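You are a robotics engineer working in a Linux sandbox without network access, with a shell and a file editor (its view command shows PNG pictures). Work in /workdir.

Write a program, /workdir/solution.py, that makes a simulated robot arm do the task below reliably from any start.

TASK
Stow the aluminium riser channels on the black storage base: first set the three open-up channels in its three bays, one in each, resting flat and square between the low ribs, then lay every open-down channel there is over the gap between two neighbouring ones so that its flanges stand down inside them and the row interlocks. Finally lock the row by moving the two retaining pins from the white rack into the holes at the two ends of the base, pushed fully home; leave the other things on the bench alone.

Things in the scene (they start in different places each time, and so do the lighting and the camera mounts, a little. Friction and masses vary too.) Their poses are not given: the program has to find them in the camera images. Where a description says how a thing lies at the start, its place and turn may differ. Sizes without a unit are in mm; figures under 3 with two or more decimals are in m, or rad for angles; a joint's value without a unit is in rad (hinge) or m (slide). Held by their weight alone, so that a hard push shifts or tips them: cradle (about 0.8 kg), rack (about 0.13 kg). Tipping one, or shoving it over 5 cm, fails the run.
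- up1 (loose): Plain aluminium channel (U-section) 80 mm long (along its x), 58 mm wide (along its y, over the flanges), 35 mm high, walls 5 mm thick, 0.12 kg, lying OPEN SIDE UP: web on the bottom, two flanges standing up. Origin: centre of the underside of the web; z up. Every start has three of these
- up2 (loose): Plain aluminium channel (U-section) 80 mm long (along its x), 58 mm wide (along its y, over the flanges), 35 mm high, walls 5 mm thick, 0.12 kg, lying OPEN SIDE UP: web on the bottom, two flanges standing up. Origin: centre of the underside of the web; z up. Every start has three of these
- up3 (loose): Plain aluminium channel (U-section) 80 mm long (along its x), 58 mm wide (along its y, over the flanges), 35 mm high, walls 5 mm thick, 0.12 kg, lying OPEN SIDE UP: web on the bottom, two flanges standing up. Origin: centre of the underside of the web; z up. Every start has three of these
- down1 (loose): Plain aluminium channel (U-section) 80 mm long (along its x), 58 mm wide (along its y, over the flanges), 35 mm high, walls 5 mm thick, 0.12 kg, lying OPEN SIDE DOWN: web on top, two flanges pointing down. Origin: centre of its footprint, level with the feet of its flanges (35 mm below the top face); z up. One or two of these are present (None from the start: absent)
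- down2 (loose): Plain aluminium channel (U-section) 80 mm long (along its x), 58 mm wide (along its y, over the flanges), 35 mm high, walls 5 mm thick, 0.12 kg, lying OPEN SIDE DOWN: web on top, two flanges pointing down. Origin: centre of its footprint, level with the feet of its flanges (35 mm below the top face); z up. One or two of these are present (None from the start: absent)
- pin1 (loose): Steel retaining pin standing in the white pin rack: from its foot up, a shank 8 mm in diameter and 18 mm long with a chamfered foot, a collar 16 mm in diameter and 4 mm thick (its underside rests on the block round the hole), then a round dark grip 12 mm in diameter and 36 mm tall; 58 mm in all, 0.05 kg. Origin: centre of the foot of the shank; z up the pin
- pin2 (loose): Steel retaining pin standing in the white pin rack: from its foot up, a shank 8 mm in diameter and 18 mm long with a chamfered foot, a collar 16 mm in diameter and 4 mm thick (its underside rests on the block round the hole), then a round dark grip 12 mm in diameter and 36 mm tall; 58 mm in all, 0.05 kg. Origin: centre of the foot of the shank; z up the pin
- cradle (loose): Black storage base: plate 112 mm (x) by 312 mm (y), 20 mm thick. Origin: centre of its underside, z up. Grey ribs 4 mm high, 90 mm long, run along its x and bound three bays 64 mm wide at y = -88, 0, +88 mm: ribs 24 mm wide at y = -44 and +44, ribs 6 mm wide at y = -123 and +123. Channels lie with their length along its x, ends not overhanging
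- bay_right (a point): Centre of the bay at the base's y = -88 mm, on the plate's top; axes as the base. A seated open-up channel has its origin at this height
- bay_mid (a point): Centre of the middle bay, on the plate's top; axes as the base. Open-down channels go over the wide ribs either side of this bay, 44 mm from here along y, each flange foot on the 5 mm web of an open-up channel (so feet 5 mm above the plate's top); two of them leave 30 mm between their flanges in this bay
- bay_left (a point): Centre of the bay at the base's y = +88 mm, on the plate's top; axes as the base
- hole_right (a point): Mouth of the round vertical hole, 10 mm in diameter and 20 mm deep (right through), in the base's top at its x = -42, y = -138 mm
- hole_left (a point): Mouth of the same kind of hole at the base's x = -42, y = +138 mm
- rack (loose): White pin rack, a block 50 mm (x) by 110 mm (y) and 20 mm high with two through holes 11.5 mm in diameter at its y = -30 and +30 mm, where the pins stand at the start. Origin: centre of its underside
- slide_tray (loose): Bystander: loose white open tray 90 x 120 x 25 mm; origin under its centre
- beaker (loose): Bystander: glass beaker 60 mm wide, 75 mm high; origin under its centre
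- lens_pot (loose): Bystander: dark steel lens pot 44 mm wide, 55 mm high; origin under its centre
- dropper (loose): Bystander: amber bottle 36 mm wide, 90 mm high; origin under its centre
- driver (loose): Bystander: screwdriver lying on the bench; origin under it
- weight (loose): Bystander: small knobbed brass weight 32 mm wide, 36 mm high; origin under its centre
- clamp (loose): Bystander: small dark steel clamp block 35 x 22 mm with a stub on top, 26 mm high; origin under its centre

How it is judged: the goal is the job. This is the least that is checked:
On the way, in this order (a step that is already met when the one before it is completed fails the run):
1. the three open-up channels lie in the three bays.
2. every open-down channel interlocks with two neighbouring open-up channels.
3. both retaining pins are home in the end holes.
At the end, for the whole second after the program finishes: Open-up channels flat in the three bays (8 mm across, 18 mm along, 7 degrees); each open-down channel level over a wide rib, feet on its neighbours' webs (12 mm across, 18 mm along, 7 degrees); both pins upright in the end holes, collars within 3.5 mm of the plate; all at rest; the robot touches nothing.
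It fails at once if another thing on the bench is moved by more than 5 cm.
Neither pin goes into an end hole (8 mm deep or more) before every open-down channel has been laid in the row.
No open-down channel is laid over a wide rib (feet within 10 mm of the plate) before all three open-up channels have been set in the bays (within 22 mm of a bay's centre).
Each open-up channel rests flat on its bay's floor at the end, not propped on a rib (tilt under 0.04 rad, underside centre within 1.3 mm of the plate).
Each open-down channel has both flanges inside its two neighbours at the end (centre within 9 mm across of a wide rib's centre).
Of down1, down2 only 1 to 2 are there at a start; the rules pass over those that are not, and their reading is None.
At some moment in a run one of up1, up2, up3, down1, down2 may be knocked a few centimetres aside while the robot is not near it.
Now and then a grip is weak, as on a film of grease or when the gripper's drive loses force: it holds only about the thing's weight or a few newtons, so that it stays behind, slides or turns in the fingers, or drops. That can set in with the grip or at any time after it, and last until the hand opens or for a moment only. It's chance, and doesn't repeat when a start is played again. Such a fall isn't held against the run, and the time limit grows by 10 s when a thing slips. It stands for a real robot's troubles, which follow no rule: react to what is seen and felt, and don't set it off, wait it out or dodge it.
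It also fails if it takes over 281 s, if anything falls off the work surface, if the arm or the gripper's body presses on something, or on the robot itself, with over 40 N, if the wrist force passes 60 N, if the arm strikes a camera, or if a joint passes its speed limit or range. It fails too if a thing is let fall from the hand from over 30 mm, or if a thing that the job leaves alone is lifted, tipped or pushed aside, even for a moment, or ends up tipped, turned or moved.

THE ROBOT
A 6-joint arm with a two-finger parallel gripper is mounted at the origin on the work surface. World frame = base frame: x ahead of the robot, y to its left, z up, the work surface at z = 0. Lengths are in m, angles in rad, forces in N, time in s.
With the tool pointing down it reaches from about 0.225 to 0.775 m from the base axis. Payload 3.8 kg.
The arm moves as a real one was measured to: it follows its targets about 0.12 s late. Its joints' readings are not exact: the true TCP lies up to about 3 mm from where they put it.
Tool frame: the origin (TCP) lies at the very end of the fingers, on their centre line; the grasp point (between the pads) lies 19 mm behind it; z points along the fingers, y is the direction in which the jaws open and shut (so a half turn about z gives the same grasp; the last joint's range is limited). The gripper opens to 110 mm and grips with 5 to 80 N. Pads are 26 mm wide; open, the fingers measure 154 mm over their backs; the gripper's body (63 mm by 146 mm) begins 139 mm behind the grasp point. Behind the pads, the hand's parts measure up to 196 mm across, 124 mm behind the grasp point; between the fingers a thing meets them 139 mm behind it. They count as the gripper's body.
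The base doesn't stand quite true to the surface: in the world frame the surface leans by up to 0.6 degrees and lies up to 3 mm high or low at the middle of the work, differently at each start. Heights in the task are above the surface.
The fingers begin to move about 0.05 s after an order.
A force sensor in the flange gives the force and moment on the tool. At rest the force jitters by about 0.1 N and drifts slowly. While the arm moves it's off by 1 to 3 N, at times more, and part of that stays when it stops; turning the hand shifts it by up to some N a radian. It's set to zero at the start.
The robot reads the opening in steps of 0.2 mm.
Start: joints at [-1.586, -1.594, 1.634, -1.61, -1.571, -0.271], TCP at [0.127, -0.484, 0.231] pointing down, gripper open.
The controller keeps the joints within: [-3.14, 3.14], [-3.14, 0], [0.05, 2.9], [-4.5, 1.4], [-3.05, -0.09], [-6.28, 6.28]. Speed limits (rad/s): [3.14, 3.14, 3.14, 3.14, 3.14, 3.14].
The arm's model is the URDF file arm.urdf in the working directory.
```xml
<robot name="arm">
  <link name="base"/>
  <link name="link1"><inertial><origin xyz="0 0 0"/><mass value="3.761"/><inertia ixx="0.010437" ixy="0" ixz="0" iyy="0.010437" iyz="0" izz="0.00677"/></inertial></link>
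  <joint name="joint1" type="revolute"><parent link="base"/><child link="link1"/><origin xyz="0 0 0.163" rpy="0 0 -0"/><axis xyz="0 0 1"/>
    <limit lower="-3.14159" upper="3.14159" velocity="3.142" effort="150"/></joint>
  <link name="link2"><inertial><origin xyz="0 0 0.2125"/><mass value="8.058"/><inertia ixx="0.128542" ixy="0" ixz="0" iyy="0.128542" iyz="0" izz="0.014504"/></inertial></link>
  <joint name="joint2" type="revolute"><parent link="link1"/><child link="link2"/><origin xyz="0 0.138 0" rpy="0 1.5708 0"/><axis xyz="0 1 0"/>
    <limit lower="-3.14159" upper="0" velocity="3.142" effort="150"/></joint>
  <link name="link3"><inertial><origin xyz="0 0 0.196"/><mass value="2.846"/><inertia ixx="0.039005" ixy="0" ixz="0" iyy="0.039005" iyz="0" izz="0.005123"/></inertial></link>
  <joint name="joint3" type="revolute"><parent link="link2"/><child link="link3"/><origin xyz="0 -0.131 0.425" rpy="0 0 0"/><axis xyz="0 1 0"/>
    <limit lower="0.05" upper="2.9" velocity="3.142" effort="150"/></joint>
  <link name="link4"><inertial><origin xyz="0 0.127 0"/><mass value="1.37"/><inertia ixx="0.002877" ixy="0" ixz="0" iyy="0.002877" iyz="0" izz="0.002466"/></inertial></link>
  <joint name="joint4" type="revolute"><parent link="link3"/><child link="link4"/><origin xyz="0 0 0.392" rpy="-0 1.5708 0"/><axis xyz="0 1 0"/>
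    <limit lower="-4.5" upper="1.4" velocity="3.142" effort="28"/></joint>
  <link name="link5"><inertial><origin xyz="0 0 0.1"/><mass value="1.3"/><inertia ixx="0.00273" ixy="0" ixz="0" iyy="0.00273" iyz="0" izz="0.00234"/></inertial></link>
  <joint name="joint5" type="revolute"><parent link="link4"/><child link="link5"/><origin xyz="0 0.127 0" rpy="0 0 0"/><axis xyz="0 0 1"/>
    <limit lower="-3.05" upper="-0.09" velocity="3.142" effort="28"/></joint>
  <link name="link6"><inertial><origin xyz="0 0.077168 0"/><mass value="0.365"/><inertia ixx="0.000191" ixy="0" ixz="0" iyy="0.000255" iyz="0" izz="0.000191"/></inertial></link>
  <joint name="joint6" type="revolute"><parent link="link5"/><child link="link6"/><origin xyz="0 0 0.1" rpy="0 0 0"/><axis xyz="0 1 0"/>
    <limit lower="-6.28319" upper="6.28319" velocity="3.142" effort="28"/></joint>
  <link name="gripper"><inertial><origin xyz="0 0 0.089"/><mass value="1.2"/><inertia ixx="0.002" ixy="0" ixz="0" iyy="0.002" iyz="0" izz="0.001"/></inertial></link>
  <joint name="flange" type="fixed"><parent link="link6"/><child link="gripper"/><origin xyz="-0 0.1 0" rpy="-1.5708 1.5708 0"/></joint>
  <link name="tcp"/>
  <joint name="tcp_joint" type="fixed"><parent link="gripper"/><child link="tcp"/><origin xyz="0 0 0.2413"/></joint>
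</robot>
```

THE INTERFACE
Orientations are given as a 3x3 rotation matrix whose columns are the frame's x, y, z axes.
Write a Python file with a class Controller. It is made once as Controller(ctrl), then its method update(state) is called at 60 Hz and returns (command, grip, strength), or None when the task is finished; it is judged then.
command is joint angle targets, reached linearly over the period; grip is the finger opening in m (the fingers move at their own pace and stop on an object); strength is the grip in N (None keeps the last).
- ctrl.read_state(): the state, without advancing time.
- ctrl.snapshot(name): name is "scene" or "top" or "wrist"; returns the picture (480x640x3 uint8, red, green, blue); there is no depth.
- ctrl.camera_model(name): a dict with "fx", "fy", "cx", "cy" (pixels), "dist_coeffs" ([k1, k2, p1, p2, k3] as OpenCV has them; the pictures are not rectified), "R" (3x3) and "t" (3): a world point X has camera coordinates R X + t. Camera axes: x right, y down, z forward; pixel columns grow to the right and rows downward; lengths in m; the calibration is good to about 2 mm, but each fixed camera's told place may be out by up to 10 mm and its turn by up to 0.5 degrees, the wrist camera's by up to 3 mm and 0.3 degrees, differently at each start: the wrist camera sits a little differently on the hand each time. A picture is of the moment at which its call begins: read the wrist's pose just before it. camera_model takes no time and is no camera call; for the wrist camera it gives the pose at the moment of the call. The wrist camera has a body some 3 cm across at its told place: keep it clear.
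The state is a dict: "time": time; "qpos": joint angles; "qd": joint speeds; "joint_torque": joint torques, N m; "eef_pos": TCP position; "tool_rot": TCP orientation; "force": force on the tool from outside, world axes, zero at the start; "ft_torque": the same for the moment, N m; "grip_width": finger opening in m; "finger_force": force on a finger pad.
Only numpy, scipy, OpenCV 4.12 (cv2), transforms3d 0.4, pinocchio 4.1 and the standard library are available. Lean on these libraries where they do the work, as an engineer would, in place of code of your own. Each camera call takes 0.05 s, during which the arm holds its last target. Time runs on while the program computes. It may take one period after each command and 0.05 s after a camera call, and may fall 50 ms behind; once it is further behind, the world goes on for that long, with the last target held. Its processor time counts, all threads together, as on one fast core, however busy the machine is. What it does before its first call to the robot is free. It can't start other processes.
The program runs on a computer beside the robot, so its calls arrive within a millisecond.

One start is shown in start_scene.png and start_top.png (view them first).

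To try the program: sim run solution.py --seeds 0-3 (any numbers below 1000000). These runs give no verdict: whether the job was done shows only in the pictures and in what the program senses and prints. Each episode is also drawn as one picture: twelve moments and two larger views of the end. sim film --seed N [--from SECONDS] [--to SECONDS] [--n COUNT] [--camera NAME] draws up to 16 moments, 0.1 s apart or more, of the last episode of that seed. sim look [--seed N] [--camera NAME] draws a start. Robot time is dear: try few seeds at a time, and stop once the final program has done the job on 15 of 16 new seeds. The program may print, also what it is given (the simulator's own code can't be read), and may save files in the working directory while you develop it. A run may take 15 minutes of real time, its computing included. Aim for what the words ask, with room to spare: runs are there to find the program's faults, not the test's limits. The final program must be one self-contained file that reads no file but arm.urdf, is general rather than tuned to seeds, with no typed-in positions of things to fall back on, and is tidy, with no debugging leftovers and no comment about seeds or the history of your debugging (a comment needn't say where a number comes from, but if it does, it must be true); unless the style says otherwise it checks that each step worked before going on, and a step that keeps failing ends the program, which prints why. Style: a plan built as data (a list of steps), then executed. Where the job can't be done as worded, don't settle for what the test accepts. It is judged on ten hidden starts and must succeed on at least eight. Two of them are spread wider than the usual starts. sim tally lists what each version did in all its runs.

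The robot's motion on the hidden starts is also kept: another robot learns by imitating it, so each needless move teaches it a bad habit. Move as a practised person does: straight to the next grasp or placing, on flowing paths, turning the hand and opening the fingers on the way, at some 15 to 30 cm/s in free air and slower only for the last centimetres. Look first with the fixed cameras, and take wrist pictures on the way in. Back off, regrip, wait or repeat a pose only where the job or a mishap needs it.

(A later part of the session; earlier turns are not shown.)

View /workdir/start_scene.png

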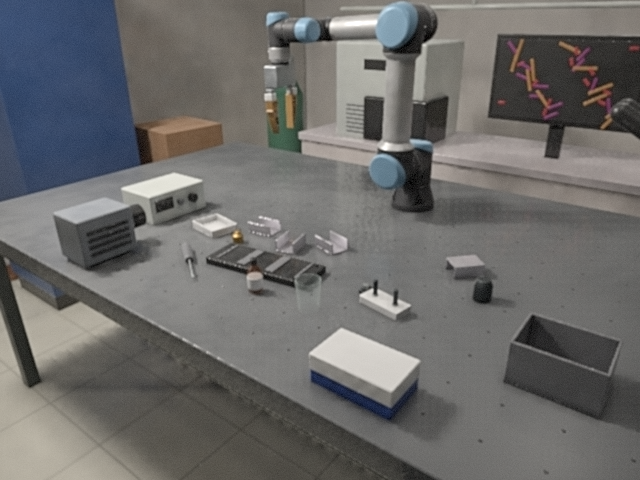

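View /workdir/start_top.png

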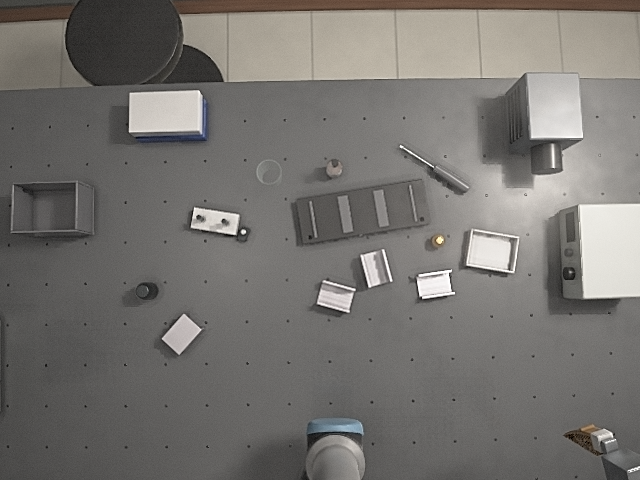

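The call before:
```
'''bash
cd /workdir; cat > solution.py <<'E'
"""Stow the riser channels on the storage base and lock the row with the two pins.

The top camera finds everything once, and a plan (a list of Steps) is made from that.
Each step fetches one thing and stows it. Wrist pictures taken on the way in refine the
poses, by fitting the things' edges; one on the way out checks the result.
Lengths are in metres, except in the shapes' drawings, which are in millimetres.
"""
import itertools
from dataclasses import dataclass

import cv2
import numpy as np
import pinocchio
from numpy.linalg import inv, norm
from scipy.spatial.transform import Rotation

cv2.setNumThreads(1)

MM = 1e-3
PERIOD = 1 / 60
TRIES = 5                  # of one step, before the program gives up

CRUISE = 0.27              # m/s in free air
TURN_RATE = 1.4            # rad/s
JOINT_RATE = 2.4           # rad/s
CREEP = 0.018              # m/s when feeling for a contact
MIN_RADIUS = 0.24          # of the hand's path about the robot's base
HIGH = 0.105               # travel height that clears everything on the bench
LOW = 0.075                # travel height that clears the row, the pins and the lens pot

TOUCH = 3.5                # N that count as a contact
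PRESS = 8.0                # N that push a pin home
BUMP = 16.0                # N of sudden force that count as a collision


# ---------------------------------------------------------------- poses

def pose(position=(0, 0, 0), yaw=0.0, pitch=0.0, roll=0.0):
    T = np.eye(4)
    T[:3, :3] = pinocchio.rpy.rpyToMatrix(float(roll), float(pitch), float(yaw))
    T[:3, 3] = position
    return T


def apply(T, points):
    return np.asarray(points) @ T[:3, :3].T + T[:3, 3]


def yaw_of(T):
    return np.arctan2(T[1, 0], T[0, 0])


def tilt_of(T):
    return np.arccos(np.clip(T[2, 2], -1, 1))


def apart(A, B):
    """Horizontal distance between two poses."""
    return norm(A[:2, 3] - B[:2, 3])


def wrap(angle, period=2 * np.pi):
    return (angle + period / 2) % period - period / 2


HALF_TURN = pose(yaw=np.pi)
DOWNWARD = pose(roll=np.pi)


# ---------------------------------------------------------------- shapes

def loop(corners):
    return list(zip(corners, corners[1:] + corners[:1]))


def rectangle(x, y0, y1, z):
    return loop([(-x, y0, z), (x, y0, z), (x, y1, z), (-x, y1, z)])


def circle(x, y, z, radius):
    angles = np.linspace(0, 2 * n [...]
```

View /workdir/m0.png

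```text
0 2.0 4 2455 0.56 171 | 1 2.0 5 2597 0.57 6 | 2 2.7 4 2607 0.79 1 | 3 2.6 5 3923 0.76 -7 | 4 2.0 4 2113 0.55 173 | 5 2.0 5 2437 0.62 -4 | 6 1.9 4 2503 0.73 -5 | 7 2.0 4 1709 0.66 -2 | 8 2.0 4 1446 0.56 3 | 9 2.4 4 2305 0.72 5 | 10 2.7 4 2255 0.56 174 | 11 2.6 4 2109 0.56 172 | 12 2.2 5 1655 0.78 -6 | 13 2.0 4 2014 0.74 -4 | 14 2.0 5 1916 0.74 7 | 15 2.0 4 1484 0.75 -8 | 16 2.1 5 1776 0.78 -3 | 17 2.4 4 2246 0.64 -2 | 18 2.3 4 2111 0.67 -8 | 19 1.9 4 1428 0.77 -7 | 20 2.0 5 1027 0.57 0 | 21 2.0 4 2254 0.74 -8 | 22 2.0 4 2501 0.77 2 | 23 2.0 5 1797 0.67 -7 | 24 2.0 4 2848 0.75 0 | 25 2.0 4 1597 0.65 -2 | 26 2.0 4 1924 0.65 3 | 27 2.3 4 2068 0.69 -3 | 28 2.9 4 2078 0.73 -7 | 29 2.7 4 2720 0.73 -4 | 30 2.2 4 1530 0.75 2 | 31 2.8 5 1574 0.64 -1 | 32 3.0 4 2719 0.79 -3 | 33 2.2 4 2431 0.57 176 | 34 1.9 4 1630 0.74 3 | 35 2.2 5 1762 0.61 8 | 36 2.1 5 1787 0.75 -2 | 37 2.3 5 2151 0.75 4 | 38 1.9 5 1606 0.70 2 | 39 2.0 5 1747 0.76 -3 |
```

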